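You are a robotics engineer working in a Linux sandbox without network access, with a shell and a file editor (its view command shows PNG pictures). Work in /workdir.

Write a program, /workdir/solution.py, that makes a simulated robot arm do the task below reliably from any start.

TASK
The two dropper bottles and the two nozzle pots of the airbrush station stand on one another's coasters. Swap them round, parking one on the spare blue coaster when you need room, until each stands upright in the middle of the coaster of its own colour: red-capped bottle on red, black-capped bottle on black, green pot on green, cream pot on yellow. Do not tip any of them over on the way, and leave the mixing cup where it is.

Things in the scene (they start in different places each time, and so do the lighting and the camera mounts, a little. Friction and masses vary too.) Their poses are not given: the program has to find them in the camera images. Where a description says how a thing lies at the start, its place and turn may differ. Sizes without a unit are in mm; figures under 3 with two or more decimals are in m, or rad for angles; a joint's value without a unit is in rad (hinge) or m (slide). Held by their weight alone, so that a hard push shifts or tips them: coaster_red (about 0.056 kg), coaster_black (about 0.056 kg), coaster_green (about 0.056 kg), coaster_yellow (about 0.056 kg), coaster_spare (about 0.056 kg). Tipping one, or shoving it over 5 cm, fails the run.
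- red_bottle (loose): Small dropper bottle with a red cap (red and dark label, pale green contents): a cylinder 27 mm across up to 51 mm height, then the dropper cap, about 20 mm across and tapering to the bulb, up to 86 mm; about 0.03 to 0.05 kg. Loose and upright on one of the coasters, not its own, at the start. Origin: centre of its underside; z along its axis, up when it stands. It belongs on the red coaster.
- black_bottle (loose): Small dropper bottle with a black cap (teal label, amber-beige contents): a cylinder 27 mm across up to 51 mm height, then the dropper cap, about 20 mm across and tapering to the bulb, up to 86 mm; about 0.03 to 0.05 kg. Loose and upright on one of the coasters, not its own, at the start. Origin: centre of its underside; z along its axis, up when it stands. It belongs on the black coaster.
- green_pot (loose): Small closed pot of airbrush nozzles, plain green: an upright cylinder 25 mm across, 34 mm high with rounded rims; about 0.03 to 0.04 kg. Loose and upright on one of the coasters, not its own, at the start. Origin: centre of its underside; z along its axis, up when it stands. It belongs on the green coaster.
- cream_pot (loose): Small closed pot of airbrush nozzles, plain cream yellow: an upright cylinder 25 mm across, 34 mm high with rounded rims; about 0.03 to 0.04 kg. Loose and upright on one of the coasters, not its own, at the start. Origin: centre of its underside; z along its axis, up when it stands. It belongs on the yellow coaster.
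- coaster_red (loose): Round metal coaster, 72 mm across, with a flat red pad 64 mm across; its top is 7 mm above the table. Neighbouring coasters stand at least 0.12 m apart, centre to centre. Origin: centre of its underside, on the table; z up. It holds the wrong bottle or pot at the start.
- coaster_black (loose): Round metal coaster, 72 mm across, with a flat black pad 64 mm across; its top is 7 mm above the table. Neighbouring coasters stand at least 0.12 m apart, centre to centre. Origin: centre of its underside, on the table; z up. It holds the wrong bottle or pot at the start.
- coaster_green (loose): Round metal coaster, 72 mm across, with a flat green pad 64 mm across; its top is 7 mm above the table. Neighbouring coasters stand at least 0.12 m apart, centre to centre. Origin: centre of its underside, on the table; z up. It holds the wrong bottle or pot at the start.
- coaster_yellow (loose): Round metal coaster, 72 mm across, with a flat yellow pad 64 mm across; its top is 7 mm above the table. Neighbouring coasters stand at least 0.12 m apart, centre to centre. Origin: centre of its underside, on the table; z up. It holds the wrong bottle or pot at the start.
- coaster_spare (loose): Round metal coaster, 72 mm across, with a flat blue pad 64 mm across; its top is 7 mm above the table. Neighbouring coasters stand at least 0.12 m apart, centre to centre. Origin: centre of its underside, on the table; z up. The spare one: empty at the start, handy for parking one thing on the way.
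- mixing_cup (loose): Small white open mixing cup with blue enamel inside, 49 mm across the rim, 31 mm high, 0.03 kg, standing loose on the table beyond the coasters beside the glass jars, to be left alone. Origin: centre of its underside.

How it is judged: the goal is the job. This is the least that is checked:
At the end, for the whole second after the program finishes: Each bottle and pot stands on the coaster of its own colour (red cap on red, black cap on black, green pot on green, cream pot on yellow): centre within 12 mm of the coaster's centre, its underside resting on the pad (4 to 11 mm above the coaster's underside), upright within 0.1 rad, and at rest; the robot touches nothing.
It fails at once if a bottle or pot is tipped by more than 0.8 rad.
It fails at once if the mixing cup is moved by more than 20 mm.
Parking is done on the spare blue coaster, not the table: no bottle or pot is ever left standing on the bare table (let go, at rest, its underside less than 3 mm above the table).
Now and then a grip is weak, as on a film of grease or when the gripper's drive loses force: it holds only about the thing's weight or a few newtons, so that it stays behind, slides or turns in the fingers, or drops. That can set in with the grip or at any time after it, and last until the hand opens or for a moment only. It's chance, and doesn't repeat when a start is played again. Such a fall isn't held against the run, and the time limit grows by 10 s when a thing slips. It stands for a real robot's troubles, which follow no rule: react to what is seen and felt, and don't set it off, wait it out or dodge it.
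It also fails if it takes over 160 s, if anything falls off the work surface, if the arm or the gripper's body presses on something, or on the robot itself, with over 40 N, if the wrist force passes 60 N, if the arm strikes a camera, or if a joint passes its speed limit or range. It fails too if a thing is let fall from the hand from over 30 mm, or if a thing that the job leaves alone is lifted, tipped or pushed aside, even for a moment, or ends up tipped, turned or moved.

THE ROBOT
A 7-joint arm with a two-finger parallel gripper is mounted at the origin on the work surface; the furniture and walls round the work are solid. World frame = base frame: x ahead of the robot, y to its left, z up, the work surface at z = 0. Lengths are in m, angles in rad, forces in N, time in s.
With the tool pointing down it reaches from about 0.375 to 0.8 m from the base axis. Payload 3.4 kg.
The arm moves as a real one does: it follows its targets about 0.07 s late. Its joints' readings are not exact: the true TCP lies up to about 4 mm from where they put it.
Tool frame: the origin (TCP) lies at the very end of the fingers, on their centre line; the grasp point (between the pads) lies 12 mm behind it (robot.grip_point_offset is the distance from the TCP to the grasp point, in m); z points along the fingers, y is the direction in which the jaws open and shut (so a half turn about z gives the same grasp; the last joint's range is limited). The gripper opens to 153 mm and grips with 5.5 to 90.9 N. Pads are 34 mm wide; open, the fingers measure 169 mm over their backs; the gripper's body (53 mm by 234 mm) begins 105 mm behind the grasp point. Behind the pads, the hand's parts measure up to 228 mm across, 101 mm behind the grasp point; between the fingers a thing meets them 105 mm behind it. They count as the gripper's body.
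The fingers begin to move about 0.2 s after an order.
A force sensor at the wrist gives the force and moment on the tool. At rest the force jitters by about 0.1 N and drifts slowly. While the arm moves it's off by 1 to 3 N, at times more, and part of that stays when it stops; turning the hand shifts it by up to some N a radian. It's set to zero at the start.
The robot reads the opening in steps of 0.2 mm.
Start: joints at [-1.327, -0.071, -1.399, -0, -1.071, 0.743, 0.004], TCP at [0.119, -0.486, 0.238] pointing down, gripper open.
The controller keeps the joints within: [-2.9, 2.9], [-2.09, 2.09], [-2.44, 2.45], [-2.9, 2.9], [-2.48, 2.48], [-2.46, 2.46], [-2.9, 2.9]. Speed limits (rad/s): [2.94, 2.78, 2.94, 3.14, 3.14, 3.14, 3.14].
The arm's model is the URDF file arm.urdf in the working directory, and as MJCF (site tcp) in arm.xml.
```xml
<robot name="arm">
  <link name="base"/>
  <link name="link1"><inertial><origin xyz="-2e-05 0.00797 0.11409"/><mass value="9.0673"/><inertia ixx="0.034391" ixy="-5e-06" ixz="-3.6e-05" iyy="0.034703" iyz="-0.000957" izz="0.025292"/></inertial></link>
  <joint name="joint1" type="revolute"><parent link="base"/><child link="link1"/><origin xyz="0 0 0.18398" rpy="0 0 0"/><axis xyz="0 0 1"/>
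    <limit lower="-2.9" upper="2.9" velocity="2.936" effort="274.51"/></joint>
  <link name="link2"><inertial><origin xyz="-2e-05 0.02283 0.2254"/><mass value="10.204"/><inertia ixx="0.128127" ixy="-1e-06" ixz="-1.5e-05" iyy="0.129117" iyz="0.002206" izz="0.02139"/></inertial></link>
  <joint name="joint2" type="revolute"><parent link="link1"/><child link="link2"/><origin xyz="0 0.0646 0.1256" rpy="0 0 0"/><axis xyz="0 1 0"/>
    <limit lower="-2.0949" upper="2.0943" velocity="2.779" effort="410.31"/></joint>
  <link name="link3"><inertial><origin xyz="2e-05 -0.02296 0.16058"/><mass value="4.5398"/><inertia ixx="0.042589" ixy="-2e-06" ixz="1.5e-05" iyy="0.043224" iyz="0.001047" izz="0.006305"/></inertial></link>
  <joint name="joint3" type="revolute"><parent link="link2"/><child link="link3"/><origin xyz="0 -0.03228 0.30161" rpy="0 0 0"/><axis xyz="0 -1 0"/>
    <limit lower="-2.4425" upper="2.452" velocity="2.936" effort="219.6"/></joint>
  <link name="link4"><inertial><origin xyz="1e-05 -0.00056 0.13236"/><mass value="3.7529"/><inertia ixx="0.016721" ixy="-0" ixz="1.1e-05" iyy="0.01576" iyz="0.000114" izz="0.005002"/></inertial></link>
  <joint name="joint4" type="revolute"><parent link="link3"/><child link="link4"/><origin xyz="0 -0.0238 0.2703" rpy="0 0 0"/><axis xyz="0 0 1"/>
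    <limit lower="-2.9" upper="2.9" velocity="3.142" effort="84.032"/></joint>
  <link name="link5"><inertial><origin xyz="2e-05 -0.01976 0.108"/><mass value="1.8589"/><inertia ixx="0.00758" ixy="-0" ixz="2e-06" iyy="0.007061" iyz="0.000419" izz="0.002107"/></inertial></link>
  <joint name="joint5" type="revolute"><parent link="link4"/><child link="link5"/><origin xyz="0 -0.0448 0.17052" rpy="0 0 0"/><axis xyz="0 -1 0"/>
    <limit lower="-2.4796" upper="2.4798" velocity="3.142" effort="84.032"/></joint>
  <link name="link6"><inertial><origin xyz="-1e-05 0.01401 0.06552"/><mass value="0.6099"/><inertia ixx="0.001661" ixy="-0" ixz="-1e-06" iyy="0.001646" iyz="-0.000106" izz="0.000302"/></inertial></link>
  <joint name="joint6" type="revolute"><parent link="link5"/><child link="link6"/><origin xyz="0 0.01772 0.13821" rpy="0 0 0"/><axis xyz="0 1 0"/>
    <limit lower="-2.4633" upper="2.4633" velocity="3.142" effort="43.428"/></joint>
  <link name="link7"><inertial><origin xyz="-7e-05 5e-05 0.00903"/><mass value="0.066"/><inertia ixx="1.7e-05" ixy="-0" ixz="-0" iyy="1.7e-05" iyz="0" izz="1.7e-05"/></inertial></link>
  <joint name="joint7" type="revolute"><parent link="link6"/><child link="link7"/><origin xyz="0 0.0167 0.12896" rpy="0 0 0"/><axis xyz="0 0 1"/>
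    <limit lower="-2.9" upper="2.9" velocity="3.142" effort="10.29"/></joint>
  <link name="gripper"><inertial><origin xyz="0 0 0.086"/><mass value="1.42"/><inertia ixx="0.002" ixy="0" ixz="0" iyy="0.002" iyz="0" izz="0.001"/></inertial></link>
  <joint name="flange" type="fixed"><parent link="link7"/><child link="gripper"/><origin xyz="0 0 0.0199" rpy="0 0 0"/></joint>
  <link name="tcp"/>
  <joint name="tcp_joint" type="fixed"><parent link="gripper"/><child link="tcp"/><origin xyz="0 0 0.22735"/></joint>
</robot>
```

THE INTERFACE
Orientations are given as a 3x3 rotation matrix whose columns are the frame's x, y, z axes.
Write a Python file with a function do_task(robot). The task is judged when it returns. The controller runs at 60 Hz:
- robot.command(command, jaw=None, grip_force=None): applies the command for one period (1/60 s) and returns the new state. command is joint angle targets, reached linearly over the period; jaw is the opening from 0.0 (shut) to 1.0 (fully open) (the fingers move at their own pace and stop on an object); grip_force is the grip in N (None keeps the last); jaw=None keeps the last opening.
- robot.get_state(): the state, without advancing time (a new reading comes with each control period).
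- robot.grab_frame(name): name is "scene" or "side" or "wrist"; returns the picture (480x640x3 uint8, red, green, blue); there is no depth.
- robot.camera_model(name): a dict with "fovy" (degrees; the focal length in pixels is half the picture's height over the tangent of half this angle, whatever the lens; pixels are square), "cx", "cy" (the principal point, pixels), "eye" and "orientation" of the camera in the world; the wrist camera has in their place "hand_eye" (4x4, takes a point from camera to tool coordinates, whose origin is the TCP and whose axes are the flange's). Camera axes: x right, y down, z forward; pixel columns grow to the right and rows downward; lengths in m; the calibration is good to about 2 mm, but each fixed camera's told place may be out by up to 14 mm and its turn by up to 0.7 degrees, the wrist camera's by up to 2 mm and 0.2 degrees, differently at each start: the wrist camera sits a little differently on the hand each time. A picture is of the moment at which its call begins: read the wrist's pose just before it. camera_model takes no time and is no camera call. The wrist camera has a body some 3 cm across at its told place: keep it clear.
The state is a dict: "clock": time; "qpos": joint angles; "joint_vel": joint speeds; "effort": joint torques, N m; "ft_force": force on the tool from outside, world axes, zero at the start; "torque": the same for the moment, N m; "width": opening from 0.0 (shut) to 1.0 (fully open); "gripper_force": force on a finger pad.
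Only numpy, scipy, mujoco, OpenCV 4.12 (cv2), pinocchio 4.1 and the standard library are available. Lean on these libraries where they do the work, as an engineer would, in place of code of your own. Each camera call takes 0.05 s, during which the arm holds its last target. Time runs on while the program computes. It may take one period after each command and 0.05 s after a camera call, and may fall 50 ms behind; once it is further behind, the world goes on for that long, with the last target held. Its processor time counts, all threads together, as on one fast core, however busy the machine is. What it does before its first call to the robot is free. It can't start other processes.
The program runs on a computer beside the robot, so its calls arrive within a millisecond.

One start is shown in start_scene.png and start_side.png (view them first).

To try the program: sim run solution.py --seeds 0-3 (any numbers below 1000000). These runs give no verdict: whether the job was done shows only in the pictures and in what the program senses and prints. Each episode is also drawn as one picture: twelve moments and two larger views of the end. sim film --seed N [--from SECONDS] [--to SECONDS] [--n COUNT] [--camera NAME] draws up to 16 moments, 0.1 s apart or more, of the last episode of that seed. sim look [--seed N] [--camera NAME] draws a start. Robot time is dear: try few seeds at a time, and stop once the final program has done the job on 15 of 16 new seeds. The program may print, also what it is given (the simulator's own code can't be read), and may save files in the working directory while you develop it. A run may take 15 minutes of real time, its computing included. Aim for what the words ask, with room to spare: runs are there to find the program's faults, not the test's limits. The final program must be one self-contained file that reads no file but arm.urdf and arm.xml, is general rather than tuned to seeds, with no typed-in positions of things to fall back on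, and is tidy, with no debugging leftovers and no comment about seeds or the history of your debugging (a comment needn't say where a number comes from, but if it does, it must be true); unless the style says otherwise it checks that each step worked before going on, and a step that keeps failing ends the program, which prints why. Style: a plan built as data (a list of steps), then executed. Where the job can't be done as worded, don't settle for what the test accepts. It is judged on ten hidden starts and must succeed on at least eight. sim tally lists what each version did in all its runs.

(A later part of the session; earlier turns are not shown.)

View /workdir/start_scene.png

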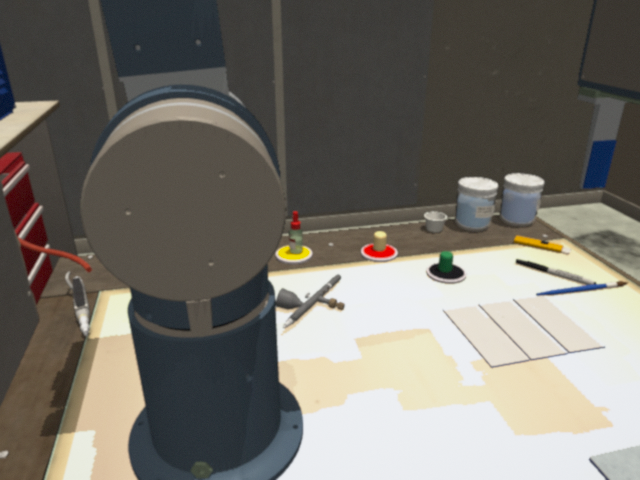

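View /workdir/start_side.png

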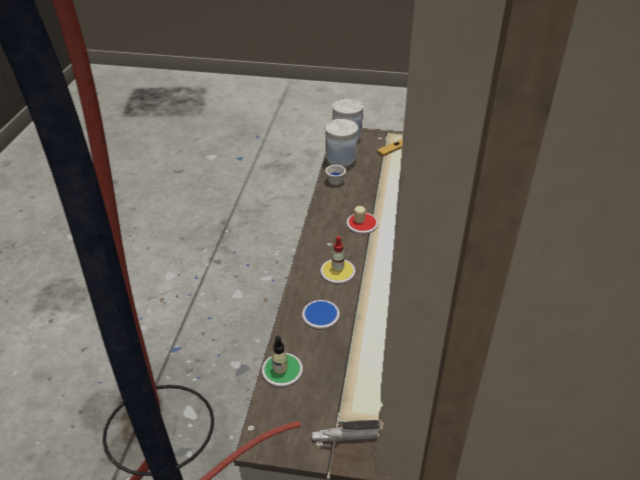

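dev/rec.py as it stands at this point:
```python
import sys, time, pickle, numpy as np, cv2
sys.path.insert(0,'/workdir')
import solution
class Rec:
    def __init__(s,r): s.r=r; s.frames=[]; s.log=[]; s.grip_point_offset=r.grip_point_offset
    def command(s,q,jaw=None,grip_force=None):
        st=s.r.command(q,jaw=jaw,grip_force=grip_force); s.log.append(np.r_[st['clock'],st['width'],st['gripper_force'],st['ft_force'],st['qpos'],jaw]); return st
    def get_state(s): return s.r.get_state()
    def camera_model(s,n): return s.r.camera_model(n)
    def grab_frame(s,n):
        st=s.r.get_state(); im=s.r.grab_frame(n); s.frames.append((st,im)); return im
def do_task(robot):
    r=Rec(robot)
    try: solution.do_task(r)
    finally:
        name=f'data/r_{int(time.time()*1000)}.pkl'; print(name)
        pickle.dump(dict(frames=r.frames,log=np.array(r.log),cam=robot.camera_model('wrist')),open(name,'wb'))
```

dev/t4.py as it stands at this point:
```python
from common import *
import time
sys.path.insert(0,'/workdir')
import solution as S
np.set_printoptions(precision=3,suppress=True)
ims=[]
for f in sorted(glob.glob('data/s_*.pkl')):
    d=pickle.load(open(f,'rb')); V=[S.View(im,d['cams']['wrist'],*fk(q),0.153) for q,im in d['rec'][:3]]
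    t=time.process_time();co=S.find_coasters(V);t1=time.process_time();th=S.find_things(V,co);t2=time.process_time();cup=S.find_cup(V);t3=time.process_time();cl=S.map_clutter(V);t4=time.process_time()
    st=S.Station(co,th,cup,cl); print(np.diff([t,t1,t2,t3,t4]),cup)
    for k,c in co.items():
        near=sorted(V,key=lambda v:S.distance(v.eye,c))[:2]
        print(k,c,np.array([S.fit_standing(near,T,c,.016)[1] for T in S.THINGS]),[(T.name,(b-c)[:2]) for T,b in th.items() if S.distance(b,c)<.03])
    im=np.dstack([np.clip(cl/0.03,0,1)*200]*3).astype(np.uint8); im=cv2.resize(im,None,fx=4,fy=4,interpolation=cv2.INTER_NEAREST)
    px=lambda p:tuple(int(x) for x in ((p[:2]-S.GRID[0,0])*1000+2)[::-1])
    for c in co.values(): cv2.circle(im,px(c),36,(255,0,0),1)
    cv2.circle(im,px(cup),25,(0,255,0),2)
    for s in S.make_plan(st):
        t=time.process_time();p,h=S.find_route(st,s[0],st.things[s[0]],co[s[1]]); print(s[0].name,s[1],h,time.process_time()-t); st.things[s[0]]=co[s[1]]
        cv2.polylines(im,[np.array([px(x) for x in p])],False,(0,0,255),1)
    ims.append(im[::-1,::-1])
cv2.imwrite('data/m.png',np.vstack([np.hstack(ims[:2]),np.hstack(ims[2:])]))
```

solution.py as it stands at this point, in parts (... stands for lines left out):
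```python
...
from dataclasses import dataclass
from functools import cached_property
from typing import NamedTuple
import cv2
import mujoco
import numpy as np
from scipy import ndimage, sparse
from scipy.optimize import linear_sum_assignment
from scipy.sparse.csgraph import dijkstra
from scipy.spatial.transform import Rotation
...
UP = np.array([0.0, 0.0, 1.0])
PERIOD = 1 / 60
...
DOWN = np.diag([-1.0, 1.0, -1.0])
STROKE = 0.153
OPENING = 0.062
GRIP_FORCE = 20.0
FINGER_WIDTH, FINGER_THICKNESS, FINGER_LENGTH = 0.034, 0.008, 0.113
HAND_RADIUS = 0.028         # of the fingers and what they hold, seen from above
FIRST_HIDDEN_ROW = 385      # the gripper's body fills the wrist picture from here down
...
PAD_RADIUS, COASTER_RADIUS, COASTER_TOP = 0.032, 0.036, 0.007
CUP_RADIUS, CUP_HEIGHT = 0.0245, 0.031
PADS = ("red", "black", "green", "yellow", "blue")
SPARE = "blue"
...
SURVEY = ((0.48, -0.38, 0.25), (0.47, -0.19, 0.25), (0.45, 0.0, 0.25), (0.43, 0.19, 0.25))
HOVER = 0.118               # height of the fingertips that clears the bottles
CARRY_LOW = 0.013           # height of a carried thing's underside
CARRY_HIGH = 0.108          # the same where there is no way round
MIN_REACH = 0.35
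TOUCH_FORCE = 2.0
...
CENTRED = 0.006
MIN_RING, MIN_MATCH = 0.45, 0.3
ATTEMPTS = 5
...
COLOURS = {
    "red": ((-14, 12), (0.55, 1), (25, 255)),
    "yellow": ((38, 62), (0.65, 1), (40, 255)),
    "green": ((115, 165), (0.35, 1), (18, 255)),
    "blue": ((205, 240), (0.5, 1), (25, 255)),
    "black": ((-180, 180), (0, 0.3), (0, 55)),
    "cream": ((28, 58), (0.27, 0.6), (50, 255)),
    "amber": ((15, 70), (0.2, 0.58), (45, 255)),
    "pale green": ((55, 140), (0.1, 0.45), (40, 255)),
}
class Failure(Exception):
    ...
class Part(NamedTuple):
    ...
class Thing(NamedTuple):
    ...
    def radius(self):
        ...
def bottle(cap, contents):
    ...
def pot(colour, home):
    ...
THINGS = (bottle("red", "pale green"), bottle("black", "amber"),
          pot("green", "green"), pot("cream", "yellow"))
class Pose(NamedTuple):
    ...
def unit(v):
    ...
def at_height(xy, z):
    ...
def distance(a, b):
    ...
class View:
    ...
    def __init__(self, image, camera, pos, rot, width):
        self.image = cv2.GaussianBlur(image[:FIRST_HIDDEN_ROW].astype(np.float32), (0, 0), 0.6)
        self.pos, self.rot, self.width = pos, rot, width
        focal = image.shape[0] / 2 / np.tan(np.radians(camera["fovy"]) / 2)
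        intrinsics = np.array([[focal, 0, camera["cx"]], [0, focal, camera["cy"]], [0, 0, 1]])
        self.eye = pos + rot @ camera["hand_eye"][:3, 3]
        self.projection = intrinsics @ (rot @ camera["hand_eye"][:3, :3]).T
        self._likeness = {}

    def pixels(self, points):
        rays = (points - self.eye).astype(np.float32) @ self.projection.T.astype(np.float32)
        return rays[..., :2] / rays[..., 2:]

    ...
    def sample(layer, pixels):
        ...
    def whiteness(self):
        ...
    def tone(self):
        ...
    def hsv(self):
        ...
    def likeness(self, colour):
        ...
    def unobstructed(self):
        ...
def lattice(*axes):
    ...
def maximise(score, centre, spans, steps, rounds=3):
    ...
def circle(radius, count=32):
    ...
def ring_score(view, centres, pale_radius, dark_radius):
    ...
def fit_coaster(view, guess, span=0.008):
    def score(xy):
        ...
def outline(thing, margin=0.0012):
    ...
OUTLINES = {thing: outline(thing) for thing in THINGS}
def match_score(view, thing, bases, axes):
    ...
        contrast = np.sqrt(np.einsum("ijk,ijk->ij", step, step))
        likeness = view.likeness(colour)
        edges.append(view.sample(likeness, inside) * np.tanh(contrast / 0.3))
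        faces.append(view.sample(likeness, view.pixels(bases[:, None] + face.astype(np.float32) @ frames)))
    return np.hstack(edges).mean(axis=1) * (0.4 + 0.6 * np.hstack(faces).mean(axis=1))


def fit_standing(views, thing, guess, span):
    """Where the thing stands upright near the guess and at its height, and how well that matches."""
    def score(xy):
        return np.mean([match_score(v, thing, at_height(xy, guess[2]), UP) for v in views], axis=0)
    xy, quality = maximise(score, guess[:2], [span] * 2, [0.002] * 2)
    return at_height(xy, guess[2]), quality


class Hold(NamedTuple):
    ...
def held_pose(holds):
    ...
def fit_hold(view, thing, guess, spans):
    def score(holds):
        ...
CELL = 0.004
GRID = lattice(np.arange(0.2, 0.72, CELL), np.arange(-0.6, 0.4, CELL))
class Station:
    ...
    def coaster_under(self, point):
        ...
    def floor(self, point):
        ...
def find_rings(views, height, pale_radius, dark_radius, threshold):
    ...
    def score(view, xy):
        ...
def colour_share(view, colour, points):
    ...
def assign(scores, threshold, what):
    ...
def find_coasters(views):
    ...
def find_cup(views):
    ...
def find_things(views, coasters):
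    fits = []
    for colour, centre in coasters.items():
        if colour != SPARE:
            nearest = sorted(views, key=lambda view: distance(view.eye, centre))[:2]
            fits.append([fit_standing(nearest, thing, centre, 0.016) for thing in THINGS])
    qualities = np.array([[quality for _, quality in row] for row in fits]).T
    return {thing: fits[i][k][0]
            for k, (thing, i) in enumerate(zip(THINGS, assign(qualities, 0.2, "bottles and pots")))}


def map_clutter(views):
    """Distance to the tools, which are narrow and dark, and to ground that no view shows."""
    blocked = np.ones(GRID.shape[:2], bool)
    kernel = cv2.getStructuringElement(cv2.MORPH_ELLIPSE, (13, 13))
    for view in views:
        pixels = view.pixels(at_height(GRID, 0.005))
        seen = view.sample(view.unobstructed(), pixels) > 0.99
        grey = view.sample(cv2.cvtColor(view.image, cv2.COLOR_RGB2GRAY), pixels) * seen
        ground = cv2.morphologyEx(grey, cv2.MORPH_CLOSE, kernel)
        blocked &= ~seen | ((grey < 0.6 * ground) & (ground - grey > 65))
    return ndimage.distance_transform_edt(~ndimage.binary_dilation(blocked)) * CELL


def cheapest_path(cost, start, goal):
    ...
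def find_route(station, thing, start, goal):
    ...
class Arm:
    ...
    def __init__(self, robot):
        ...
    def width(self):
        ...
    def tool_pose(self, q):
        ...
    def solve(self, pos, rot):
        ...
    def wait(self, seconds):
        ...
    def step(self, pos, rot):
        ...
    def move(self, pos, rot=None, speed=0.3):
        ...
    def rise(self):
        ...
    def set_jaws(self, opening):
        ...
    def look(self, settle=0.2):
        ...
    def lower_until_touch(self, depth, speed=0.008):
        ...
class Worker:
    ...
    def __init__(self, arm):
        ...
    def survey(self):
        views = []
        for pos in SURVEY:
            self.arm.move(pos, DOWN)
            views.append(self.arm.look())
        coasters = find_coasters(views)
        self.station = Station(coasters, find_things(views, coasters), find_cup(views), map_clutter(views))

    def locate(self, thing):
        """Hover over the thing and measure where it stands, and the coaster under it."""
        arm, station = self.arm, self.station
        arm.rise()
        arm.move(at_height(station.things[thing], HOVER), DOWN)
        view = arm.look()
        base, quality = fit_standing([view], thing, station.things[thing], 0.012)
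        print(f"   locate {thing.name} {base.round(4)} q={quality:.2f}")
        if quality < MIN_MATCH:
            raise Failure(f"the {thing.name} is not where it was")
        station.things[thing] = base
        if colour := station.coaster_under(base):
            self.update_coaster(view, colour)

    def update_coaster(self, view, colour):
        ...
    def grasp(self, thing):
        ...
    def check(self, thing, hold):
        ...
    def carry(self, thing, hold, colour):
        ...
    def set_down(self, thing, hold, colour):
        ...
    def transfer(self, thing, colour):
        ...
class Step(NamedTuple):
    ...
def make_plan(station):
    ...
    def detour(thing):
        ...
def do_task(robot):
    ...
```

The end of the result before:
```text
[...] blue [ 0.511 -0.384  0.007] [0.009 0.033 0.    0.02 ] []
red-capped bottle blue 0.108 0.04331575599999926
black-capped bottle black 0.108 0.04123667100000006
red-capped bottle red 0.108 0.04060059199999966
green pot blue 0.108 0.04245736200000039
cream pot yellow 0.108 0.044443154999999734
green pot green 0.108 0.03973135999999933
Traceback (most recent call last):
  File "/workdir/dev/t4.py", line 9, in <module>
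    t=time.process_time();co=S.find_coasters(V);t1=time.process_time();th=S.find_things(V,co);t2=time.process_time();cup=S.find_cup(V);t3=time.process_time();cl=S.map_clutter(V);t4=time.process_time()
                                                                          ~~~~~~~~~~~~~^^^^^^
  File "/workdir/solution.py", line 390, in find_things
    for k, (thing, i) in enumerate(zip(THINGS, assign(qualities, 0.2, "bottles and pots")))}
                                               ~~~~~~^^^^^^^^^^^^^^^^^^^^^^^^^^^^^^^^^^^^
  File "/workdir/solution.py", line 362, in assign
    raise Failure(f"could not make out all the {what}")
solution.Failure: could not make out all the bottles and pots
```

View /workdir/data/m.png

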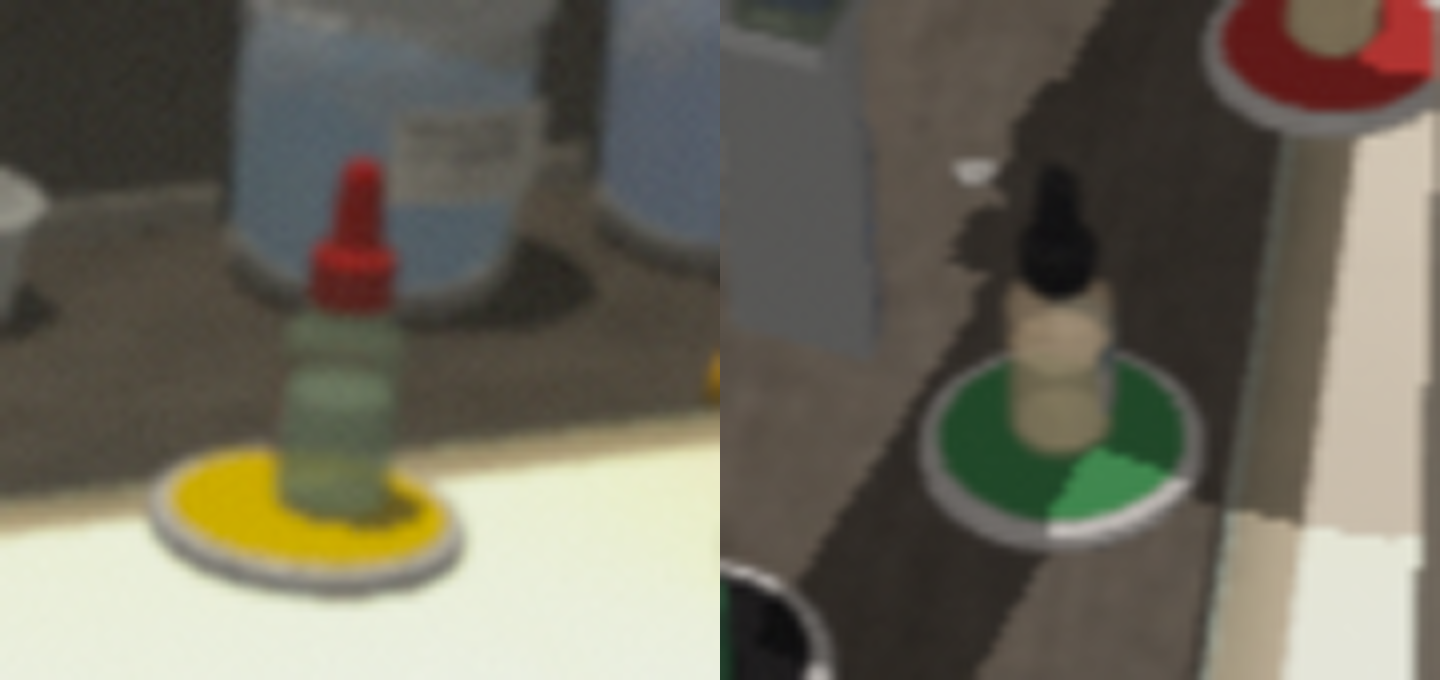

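```bash
cd /workdir; python - <<'E'
s=open('solution.py').read()
s=s.replace('''        self.projection = intrinsics @ (rot @ camera["hand_eye"][:3, :3]).T
''','''        world_to_camera = (rot @ camera["hand_eye"][:3, :3]).T @ np.c_[np.eye(3), -self.eye]
        self.projection = intrinsics @ world_to_camera
''')
s=s.replace('''        rays = (points - self.eye).astype(np.float32) @ self.projection.T.astype(np.float32)
        return rays[..., :2] / rays[..., 2:]
''','''        flat = np.ascontiguousarray(points, np.float32).reshape(1, -1, 3)
        return cv2.perspectiveTransform(flat, self.projection).reshape(*points.shape[:-1], 2)
''')
s=s.replace('''            nearest = sorted(views, key=lambda view: distance(view.eye, centre))[:2]
            fits.append([fit_standing(nearest, thing, centre, 0.016) for thing in THINGS])''','''            nearest = min(views, key=lambda view: distance(view.pos, centre))
            fits.append([fit_standing(nearest, thing, centre, 0.016) for thing in THINGS])''')
s=s.replace('''def fit_standing(views,''','def fit_standing(view,').replace('np.mean([match_score(v, thing, at_height(xy, guess[2]), UP) for v in views], axis=0)','match_score(view, thing, at_height(xy, guess[2]), UP)').replace('fit_standing([view],','fit_standing(view,')
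open('solution.py','w').write(s)
E
sed -i 's/near=sorted(V,key=lambda v:S.distance(v.eye,c))\[:2\]/near=min(V,key=lambda v:S.distance(v.pos,c))/' dev/t4.py; python dev/t4.py
```

View /workdir/data/m.png

```text
[2.018 0.424 0.271 0.018] [ 0.592 -0.342  0.031]
red [ 0.496 -0.071  0.007] [0.293 0.605 0.009 0.482] [('black-capped bottle', array([-0.002,  0.004]))]
black [ 0.395 -0.289  0.007] [0.682 0.331 0.014 0.089] [('red-capped bottle', array([-0.002, -0.001]))]
green [0.387 0.212 0.007] [0.069 0.115 0.445 0.629] [('cream pot', array([-0.003,  0.003]))]
yellow [0.434 0.106 0.007] [0.015 0.072 0.6   0.08 ] [('green pot', array([-0.002,  0.003]))]
blue [ 0.511 -0.384  0.007] [0.006 0.019 0.    0.016] []
red-capped bottle blue 0.108 0.04610740599999996
black-capped bottle black 0.108 0.04002679199999992
red-capped bottle red 0.108 0.040090129000000196
green pot blue 0.108 0.04105244099999972
cream pot yellow 0.108 0.04085657800000053
green pot green 0.108 0.04380371800000038
[0.207 0.297 0.283 0.02 ] [ 0.569 -0.276  0.031]
red [0.404 0.259 0.007] [0.153 0.251 0.    0.658] [('cream pot', array([0.003, 0.002]))]
black [0.42  0.155 0.007] [0.653 0.282 0.    0.189] [('red-capped bottle', array([-0.001,  0.004]))]
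green [ 0.457 -0.07   0.007] [0.125 0.479 0.409 0.539] [('black-capped bottle', array([-0.001,  0.004]))]
yellow [ 0.362 -0.318  0.007] [0.118 0.081 0.267 0.094] [('green pot', array([-0.006, -0.004]))]
blue [ 0.529 -0.353  0.007] [0.009 0.02  0.    0.014] []
green pot blue 0.108 0.04126498000000023
cream pot yellow 0.108 0.04468449599999946
red-capped bottle red 0.108 0.04491187200000013
black-capped bottle black 0.108 0.04412461799999967
green pot green 0.108 0.041304595999999805
[0.228 0.121 0.109 0.017] [ 0.56  -0.324  0.031]
red [0.476 0.071 0.007] [0.304 0.13  0.    0.754] [('cream pot', array([-0.002,  0.004]))]
black [ 0.496 -0.392  0.007] [0.736 0.333 0.014 0.177] [('red-capped bottle', array([0.004, 0.002]))]
green [ 0.456 -0.232  0.007] [0.113 0.438 0.478 0.367] [('black-capped bottle', array([0.002, 0.001]))]
yellow [0.389 0.215 0.007] [0.01  0.025 0.566 0.045] [('green pot', array([-0.002,  0.004]))]
blue [ 0.465 -0.052  0.007] [0.001 0.006 0.    0.013] []
red-capped bottle blue 0.108 0.0444664889999995
black-capped bottle black 0.108 0.04383449699999975
green pot green 0.108 0.04705891800000028
cream pot yellow 0.108 0.04455586200000017
red-capped bottle red 0.108 0.04135577999999995
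[0.216 0.132 0.136 0.018] [ 0.586 -0.322  0.031]
red [ 0.425 -0.208  0.007] [0.253 0.115 0.    0.755] [('cream pot', array([ 0.003, -0.001]))]
black [0.489 0.077 0.007] [0.042 0.21  0.967 0.02 ] [('green pot', array([-0.004,  0.008]))]
green [ 0.435 -0.03   0.007] [0.129 0.457 0.478 0.391] [('black-capped bottle', array([-0.001,  0.   ]))]
yellow [ 0.444 -0.384  0.007] [0.633 0.185 0.    0.326] [('red-capped bottle', array([-0.001, -0.007]))]
blue [0.436 0.21  0.007] [0.    0.012 0.    0.013] []
black-capped bottle blue 0.108 0.04406981400000021
green pot green 0.108 0.04469153400000003
black-capped bottle black 0.108 0.04202074199999917
red-capped bottle blue 0.108 0.04100089800000006
cream pot yellow 0.108 0.04078948799999971
red-capped bottle red 0.013 0.04327566700000052
```

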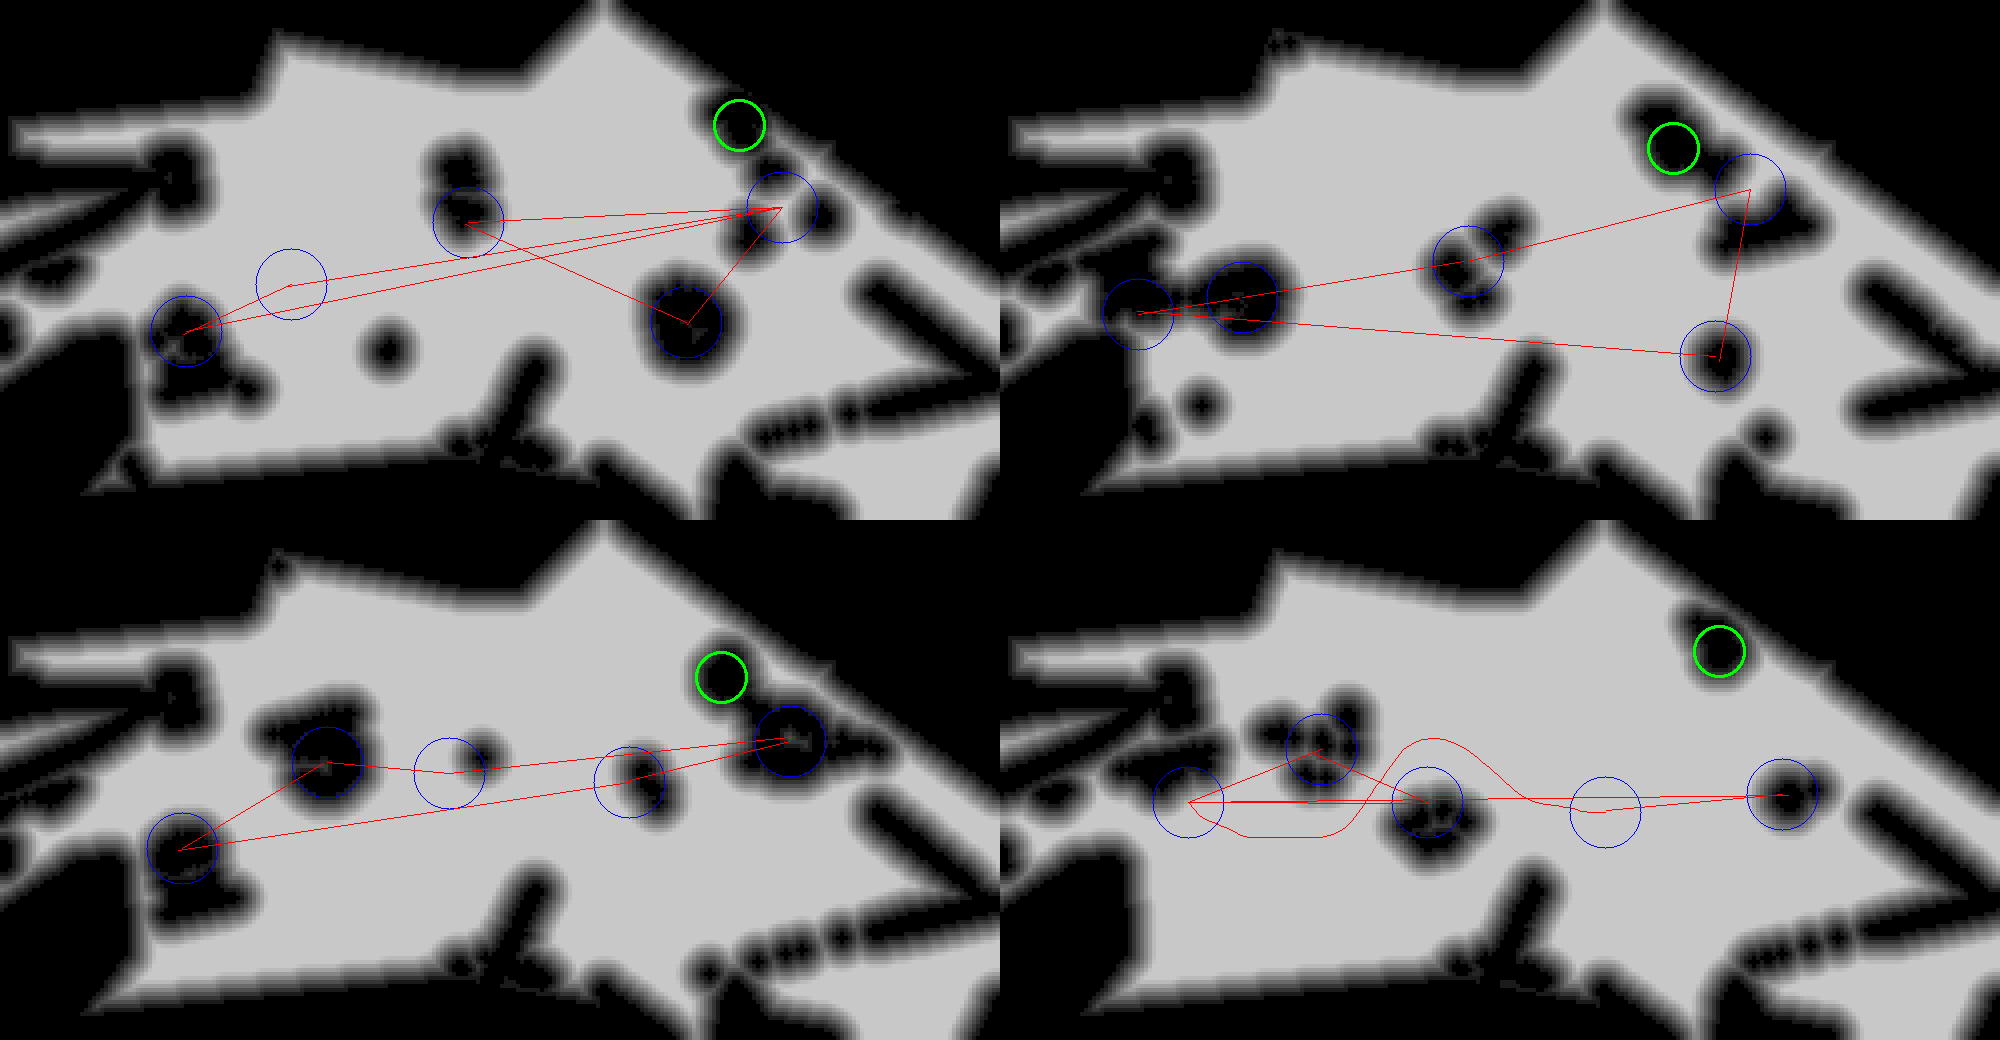

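```bash
cd /workdir; python - <<'E'
s=open('solution.py').read()
s=s.replace('def map_clutter(views):','def map_clutter(views, coasters):').replace('map_clutter(views))','\n                               map_clutter(views, coasters))')
s=s.replace('''    blocked = np.ones(GRID.shape[:2], bool)
''','''    bare = np.all([distance(GRID, centre) > COASTER_RADIUS + 0.012 for centre in coasters.values()], axis=0)
    blocked = bare.copy()
''').replace('pixels) * seen\n','pixels) * seen * bare\n')
s=s.replace('''    return ndimage.distance_transform_edt(~ndimage.binary_dilation(blocked)) * CELL''','''    patches, _ = ndimage.label(blocked, np.ones((3, 3)))
    blocked &= np.bincount(patches.ravel())[patches] > 5
    return ndimage.distance_transform_edt(~blocked) * CELL''')
open('solution.py','w').write(s)
E
sed -i 's/map_clutter(V)/map_clutter(V,co)/' dev/t4.py; python dev/t4.py | grep -v '(\|\[\]'
```

View /workdir/data/m.png

```text
[0.393 0.762 0.269 0.033] [ 0.592 -0.342  0.031]
red-capped bottle blue 0.013 0.04482223400000018
black-capped bottle black 0.013 0.044476775000000135
red-capped bottle red 0.013 0.04350282000000005
green pot blue 0.013 0.04202558299999959
cream pot yellow 0.013 0.04462956100000026
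green pot green 0.013 0.042492601999999824
[0.23  0.309 0.317 0.031] [ 0.569 -0.276  0.031]
green pot blue 0.013 0.04010161099999987
cream pot yellow 0.013 0.04129979799999983
red-capped bottle red 0.013 0.039704415000000104
black-capped bottle black 0.013 0.04070383799999977
green pot green 0.013 0.03926208399999975
[0.224 0.137 0.122 0.03 ] [ 0.56  -0.324  0.031]
red-capped bottle blue 0.013 0.04471916399999998
black-capped bottle black 0.013 0.04806392199999987
green pot green 0.013 0.04642392500000003
cream pot yellow 0.013 0.04482825499999965
red-capped bottle red 0.013 0.05017870400000035
[0.226 0.133 0.19  0.03 ] [ 0.586 -0.322  0.031]
black-capped bottle blue 0.013 0.043452970999999785
green pot green 0.013 0.04336878300000002
black-capped bottle black 0.013 0.044493505000000155
red-capped bottle blue 0.013 0.0449977800000001
cream pot yellow 0.013 0.041628515999999394
red-capped bottle red 0.013 0.040601404999999424
```

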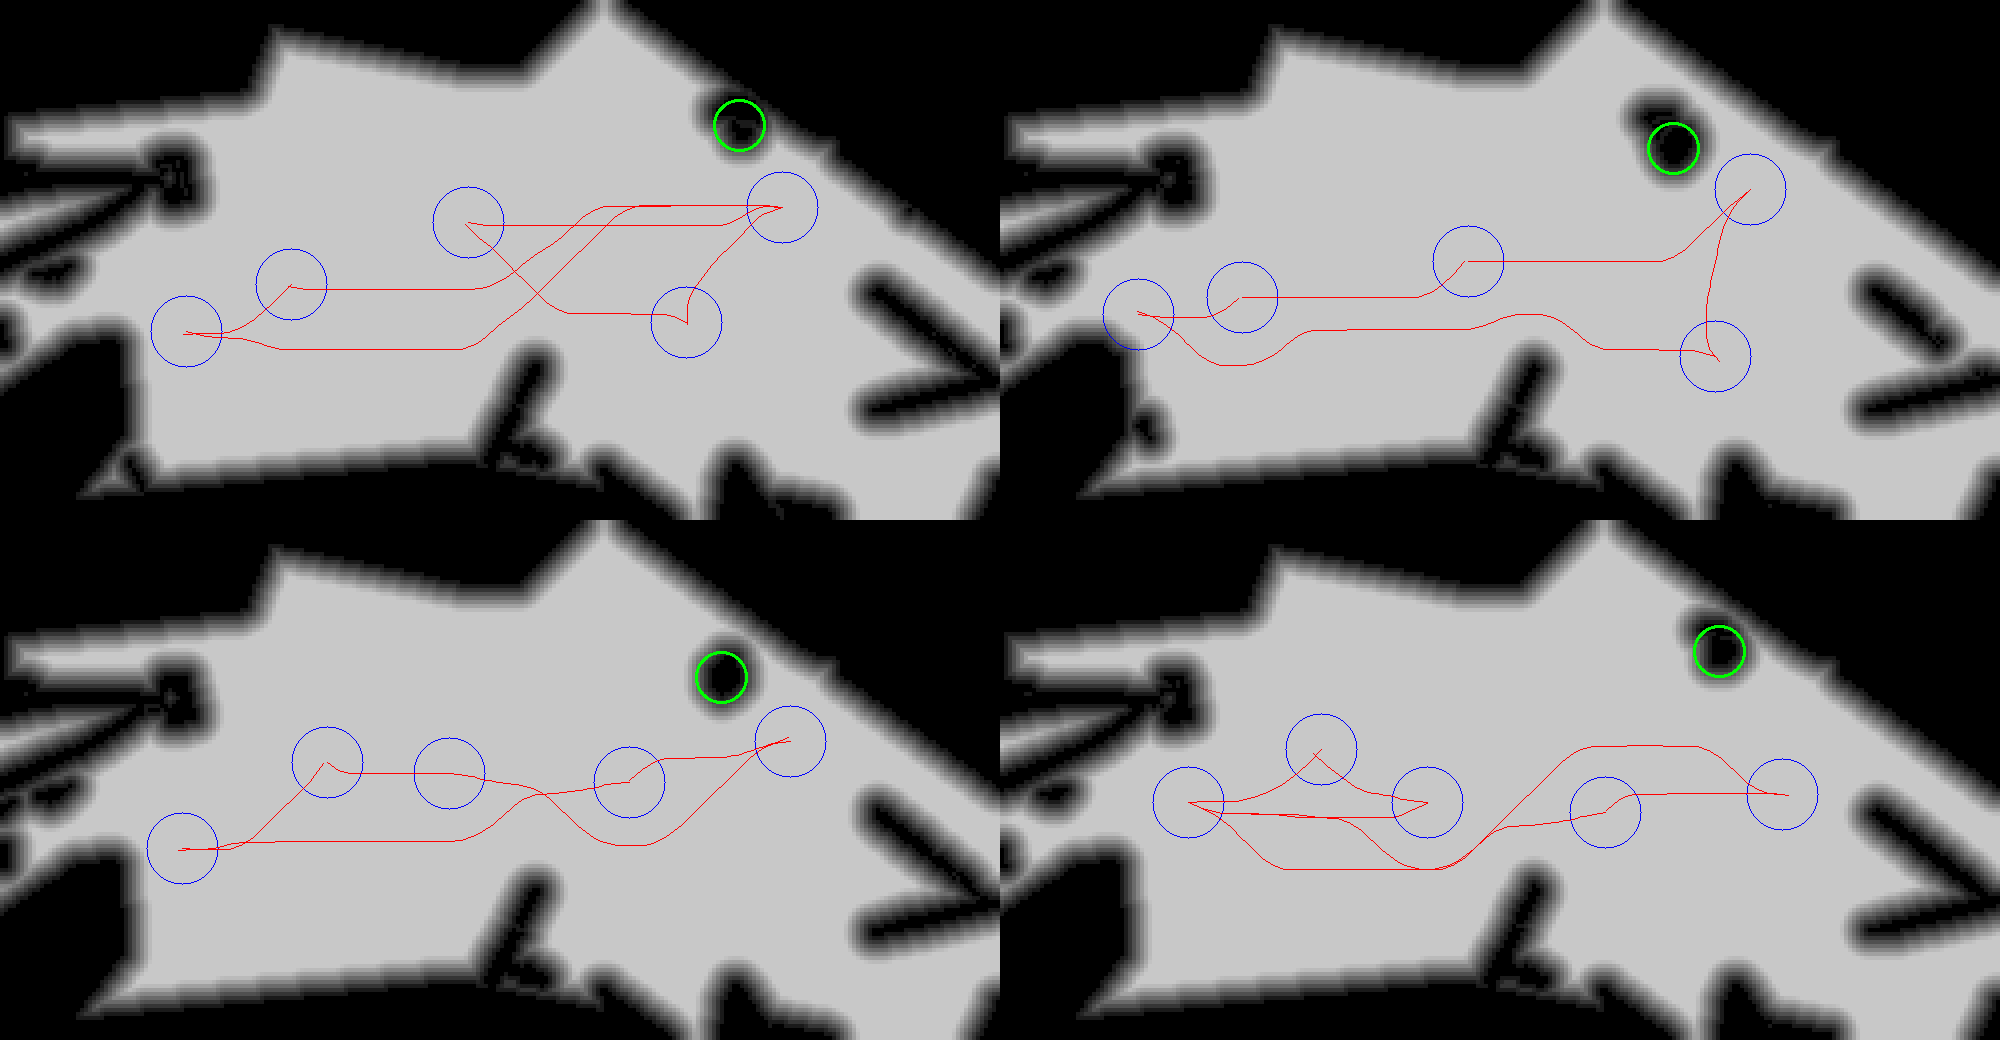

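```bash
cd /workdir; sim run dev/rec.py --seeds 0
```

```text
seed 0: stopped at 59.87 s: the program stopped with an error, or used up its computing time (59.87 s, 0.33 s of it while the program computed)
  peaks (forces smoothed over 0.04 s; joint_speed as a share of its limit): {'wrist_N': 19.39, 'joint_speed': 0.46}
  printed:
    Traceback (most recent call last):
      File "/workdir/dev/rec.py", line 17, in do_task
        pickle.dump(dict(frames=r.frames,log=np.array(r.log),cam=robot.camera_model('wrist')),open(name,'wb'))
        ~~~~~~~~~~~^^^^^^^^^^^^^^^^^^^^^^^^^^^^^^^^^^^^^^^^^^^^^^^^^^^^^^^^^^^^^^^^^^^^^^^^^^^^^^^^^^^^^^^^^^^
    OSError: [Errno 27] File too large
       locate black-capped bottle [ 0.434  -0.0329  0.007 ] q=0.61
       coaster green [ 0.4341 -0.0311  0.007 ] q=0.99
       grasp w=0.0266 f=20.0 [ 0.0035 -0.002   0.024   0.    ] q=0.57
       route 0.248 h=0.013
       coaster blue [0.4344 0.208  0.007 ] q=0.69
       touch True z=0.0085
       locate black-capped bottle [0.4354 0.2085 0.007 ] q=0.53
       coaster blue [0.4344 0.2084 0.007 ] q=1.00
    13.8 s: black-capped bottle on blue, 1.0 mm off centre
       locate green pot [0.485 0.085 0.007] q=0.99
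       coaster black [0.4883 0.077  0.007 ] q=1.00
       grasp w=0.0246 f=20.0 [ 0.0005 -0.002   0.011   0.    ] q=0.80
       route 0.128 h=0.013
       coaster green [ 0.4345 -0.0311  0.007 ] q=0.81
       touch True z=0.0084
       locate green pot [ 0.434  -0.0306  0.007 ] q=0.82
       coaster green [ 0.4341 -0.0311  0.007 ] q=1.00
    20.8 s: green pot on green, 0.5 mm off centre
       locate black-capped bottle [0.4344 0.209  0.007 ] q=0.53
       coaster blue [0.4344 0.2088 0.007 ] q=1.00
       grasp w=0.0266 f=20.0 [-0.001  -0.0025  0.024   0.    ] q=0.56
       route 0.146 h=0.013
       coaster black [0.489  0.0766 0.007 ] q=0.71
       touch True z=0.0108
       locate black-capped bottle [0.4885 0.0781 0.007 ] q=0.72
       coaster black [0.4883 0.0778 0.007 ] q=0.97
    27.7 s: black-capped bottle on black, 0.5 mm off centre
       locate red-capped bottle [ 0.4444 -0.3904  0.007 ] q=0.54
       coaster yellow [ 0.4445 -0.386   0.007 ] q=0.99
       grasp w=0.0266 f=20.0 [ 0.0015 -0.0025  0.024   0.    ] q=0.57
       route 0.682 h=0.013
       slip? t=32.98 w=0.0266 [ 0.007  -0.0025  0.015   0.18  ] q=0.65
       coaster blue [0.4351 0.2076 0.007 ] q=0.68
       touch True z=0.0086
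       locate red-capped bottle [0.4351 0.2081 0.007 ] q=0.47
       coaster blue [0.4344 0.2084 0.007 ] q=1.00
    40.6 s: red-capped bottle on blue, 0.8 mm off centre
       locate cream pot [ 0.4273 -0.2105  0.007 ] q=0.96
       coaster red [ 0.4263 -0.2091  0.007 ] q=1.00
       grasp w=0.0246 f=20.0 [ 0.001 -0.002  0.011  0.   ] q=0.76
       route 0.179 h=0.013
       coaster yellow [ 0.4438 -0.386   0.007 ] q=0.80
       touch True z=0.0088
       locate cream pot [ 0.4438 -0.386   0.007 ] q=1.00
       coaster yellow [ 0.4445 -0.386   0.007 ] q=1.00
    48.6 s: cream pot on yellow, 0.8 mm off centre
       locate red-capped bottle [0.4351 0.2081 0.007 ] q=0.47
       coaster blue [0.4344 0.2084 0.007 ] q=0.99
       grasp w=0.0266 f=20.0 [ 0.0005 -0.002   0.024   0.    ] q=0.53
       route 0.454 h=0.013
       coaster red [ 0.4263 -0.2099  0.007 ] q=0.69
       touch True z=0.0085
       locate red-capped bottle [ 0.4258 -0.2094  0.007 ] q=0.46
       coaster red [ 0.4263 -0.2084  0.007 ] q=0.97
    59.8 s: red-capped bottle on red, 1.1 mm off centre
    data/r_1799218760659.pkl
seed 0 drawn, picture: /workdir/pics/film_6_0.png
1 run
```

View /workdir/pics/film_6_0.png

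```bash
cd /workdir; ls -la data/r_*; rm data/r_*; df -h . | tail -1; python - <<'E'
s=open('dev/rec.py').read()
s=s.replace("frames=r.frames","frames=[(st,cv2.imencode('.jpg',im[:385,:,::-1],[cv2.IMWRITE_JPEG_QUALITY,95,cv2.IMWRITE_JPEG_SAMPLING_FACTOR,cv2.IMWRITE_JPEG_SAMPLING_FACTOR_444])[1]) for st,im in r.frames]")
open('dev/rec.py','w').write(s)
E
sim run dev/rec.py --seeds 1-3 | grep -v 'coaster \|route'; ls -la data/r_*
```

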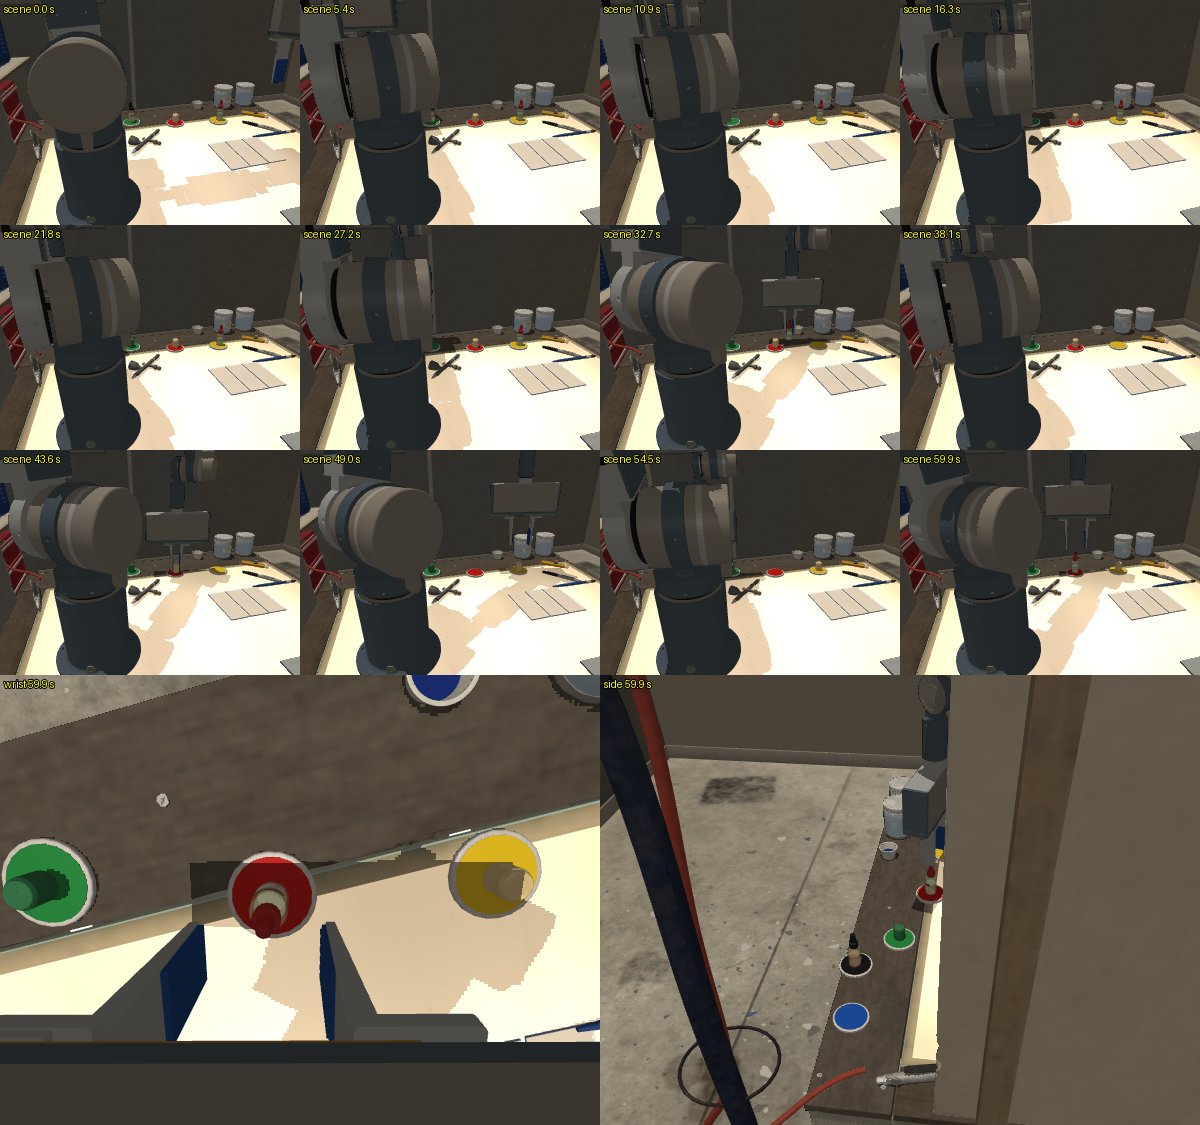

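```text
-rw-r--r-- 1 agent agent 67108864 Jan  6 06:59 data/r_1799218760659.pkl
/dev/vda        252G  1.8G   80G   3% /
seed 1: ran (55.27 s, 0.45 s of it while the program computed)
  peaks (forces smoothed over 0.04 s; joint_speed as a share of its limit): {'wrist_N': 14.98, 'joint_speed': 0.49}
  printed:
       locate green pot [ 0.3576 -0.325   0.007 ] q=0.35
       grasp w=0.0246 f=20.0 [-0.003  0.001  0.011  0.   ] q=0.56
       touch True z=0.0088
       locate green pot [ 0.529  -0.3542  0.007 ] q=0.79
    13.9 s: green pot on blue, 2.0 mm off centre
       locate cream pot [0.4056 0.2584 0.007 ] q=0.89
       grasp w=0.0246 f=20.0 [0.0005 0.     0.011  0.    ] q=0.67
       touch True z=0.0081
       locate cream pot [ 0.3621 -0.3189  0.007 ] q=0.92
    28.3 s: cream pot on yellow, 0.7 mm off centre
       locate red-capped bottle [0.419  0.1583 0.007 ] q=0.71
       grasp w=0.0266 f=20.0 [ 0.0005 -0.0005  0.024   0.    ] q=0.71
       touch True z=0.0082
       locate red-capped bottle [0.4014 0.2589 0.007 ] q=0.45
    35.8 s: red-capped bottle on red, 1.4 mm off centre
       locate black-capped bottle [ 0.4558 -0.0677  0.007 ] q=0.63
       grasp w=0.0266 f=20.0 [ 0.0015 -0.0005  0.024   0.    ] q=0.61
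       touch True z=0.0085
       locate black-capped bottle [0.42   0.1548 0.007 ] q=0.64
    44.0 s: black-capped bottle on black, 0.5 mm off centre
       locate green pot [ 0.529  -0.3542  0.007 ] q=0.81
       grasp w=0.0246 f=20.0 [0.003  0.0015 0.011  0.    ] q=0.63
       slip? t=48.27 w=0.0246 [0.0035 0.0015 0.019  0.12  ] q=0.92
       slip? t=50.61 w=0.0246 [0.0035 0.0015 0.019  0.1   ] q=0.92
       touch True z=0.0078
       locate green pot [ 0.4581 -0.0716  0.007 ] q=0.84
    53.7 s: green pot on green, 2.1 mm off centre
    data/r_1799218953834.pkl
seed 2: ran (51.63 s, 0.45 s of it while the program computed)
  peaks (forces smoothed over 0.04 s; joint_speed as a share of its limit): {'wrist_N': 11.51, 'joint_speed': 0.43}
  printed:
       locate red-capped bottle [ 0.4989 -0.3895  0.007 ] q=0.58
       grasp w=0.0266 f=20.0 [ 0.0005 -0.002   0.024   0.    ] q=0.60
       touch True z=0.0084
       locate red-capped bottle [ 0.4625 -0.0524  0.007 ] q=0.44
    16.2 s: red-capped bottle on blue, 1.4 mm off centre
       locate black-capped bottle [ 0.457  -0.2326  0.007 ] q=0.56
       grasp w=0.0266 f=20.0 [ 0.    -0.002  0.024  0.   ] q=0.58
       touch True z=0.0088
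       locate black-capped bottle [ 0.4966 -0.3922  0.007 ] q=0.70
    23.5 s: black-capped bottle on black, 1.0 mm off centre
       locate green pot [0.3865 0.216  0.007 ] q=0.67
       grasp w=0.0246 f=20.0 [ 0.001 -0.001  0.011  0.   ] q=0.62
       touch True z=0.0086
       locate green pot [ 0.4586 -0.233   0.007 ] q=0.88
    35.2 s: green pot on green, 1.3 mm off centre
       locate cream pot [0.4746 0.0751 0.007 ] q=0.85
       grasp w=0.0246 f=20.0 [ 0.001 -0.002  0.011  0.   ] q=0.70
       touch True z=0.0084
       locate cream pot [0.3866 0.215  0.007 ] q=0.87
    43.0 s: cream pot on yellow, 0.6 mm off centre
       locate red-capped bottle [ 0.4625 -0.0524  0.007 ] q=0.42
       grasp w=0.0266 f=20.0 [ 0.0005 -0.002   0.024   0.    ] q=0.52
       touch True z=0.0085
       locate red-capped bottle [0.475  0.0713 0.007 ] q=0.44
    50.2 s: red-capped bottle on red, 1.0 mm off centre
    data/r_1799219003252.pkl
seed 3: ran (65.71 s, 0.49 s of it while the program computed)
  peaks (forces smoothed over 0.04 s; joint_speed as a share of its limit): {'wrist_N': 24.16, 'joint_speed': 0.45}
  printed:
       locate red-capped bottle [ 0.3936 -0.2916  0.007 ] q=0.77
       grasp w=0.0266 f=20.0 [ 0.001 -0.002  0.024  0.   ] q=0.71
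       touch True z=0.0090
       locate red-capped bottle [ 0.5099 -0.3836  0.007 ] q=0.62
    13.4 s: red-capped bottle on blue, 1.0 mm off centre
       locate black-capped bottle [ 0.4925 -0.0681  0.007 ] q=0.63
       grasp w=0.0266 f=20.0 [ 0.0015 -0.002   0.024   0.    ] q=0.57
       touch True z=0.0106
       locate black-capped bottle [ 0.3954 -0.2897  0.007 ] q=0.75
    21.5 s: black-capped bottle on black, 0.1 mm off centre
       locate red-capped bottle [ 0.5099 -0.3836  0.007 ] q=0.59
       grasp w=0.0266 f=20.0 [ 0.0005 -0.002   0.024   0.    ] q=0.60
       touch True z=0.0085
       locate red-capped bottle [ 0.4939 -0.0691  0.007 ] q=0.51
    30.2 s: red-capped bottle on red, 2.1 mm off centre
       locate green pot [0.4335 0.108  0.007 ] q=0.73
       grasp w=0.0246 f=20.0 [0.0025 0.     0.011  0.    ] q=0.62
       slip? t=33.27 w=0.0246 [0.0035 0.     0.02   0.04  ] q=0.96
       slip? t=33.60 w=0.0246 [0.0035 0.     0.02   0.04  ] q=0.95
       slip? t=34.77 w=0.0246 [0.003 0.    0.02  0.04 ] q=0.96
       slip? t=35.43 w=0.0246 [0.0035 0.     0.02   0.02  ] q=0.97
       slip? t=36.27 w=0.0246 [0.003 0.    0.02  0.04 ] q=0.96
       slip? t=37.93 w=0.0246 [0.003 0.    0.02  0.04 ] q=0.96
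       slip? t=38.10 w=0.0246 [0.0035 0.     0.02   0.04  ] q=0.96
       slip? t=38.27 w=0.0246 [0.0035 0.     0.02   0.04  ] q=0.96
       touch True z=0.0092
       locate green pot [ 0.5128 -0.3852  0.007 ] q=0.94
    41.0 s: green pot on blue, 2.4 mm off centre
       locate cream pot [0.3838 0.2121 0.007 ] q=0.92
       grasp w=0.0246 f=20.0 [ 0.001  -0.0015  0.011   0.    ] q=0.68
       touch True z=0.0086
       locate cream pot [0.4331 0.1065 0.007 ] q=0.97
    49.2 s: cream pot on yellow, 1.0 mm off centre
       locate green pot [ 0.5123 -0.3852  0.007 ] q=0.91
       grasp w=0.0248 f=8.7 [ 0.0005 -0.0015  0.011   0.    ] q=0.74
       touch False z=0.0021
       locate green pot [0.3853 0.2104 0.007 ] q=0.86
    64.1 s: green pot on green, 0.1 mm off centre
    data/r_1799219002221.pkl
seed 1 drawn, picture: /workdir/pics/film_9_1.png
seed 2 drawn, picture: /workdir/pics/film_9_2.png
seed 3 drawn, picture: /workdir/pics/film_9_3.png
3 run
-rw-r--r-- 1 agent agent 10478405 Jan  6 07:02 data/r_1799218953834.pkl
-rw-r--r-- 1 agent agent 14689591 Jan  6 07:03 data/r_1799219002221.pkl
-rw-r--r-- 1 agent agent 10653064 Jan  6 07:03 data/r_1799219003252.pkl
```

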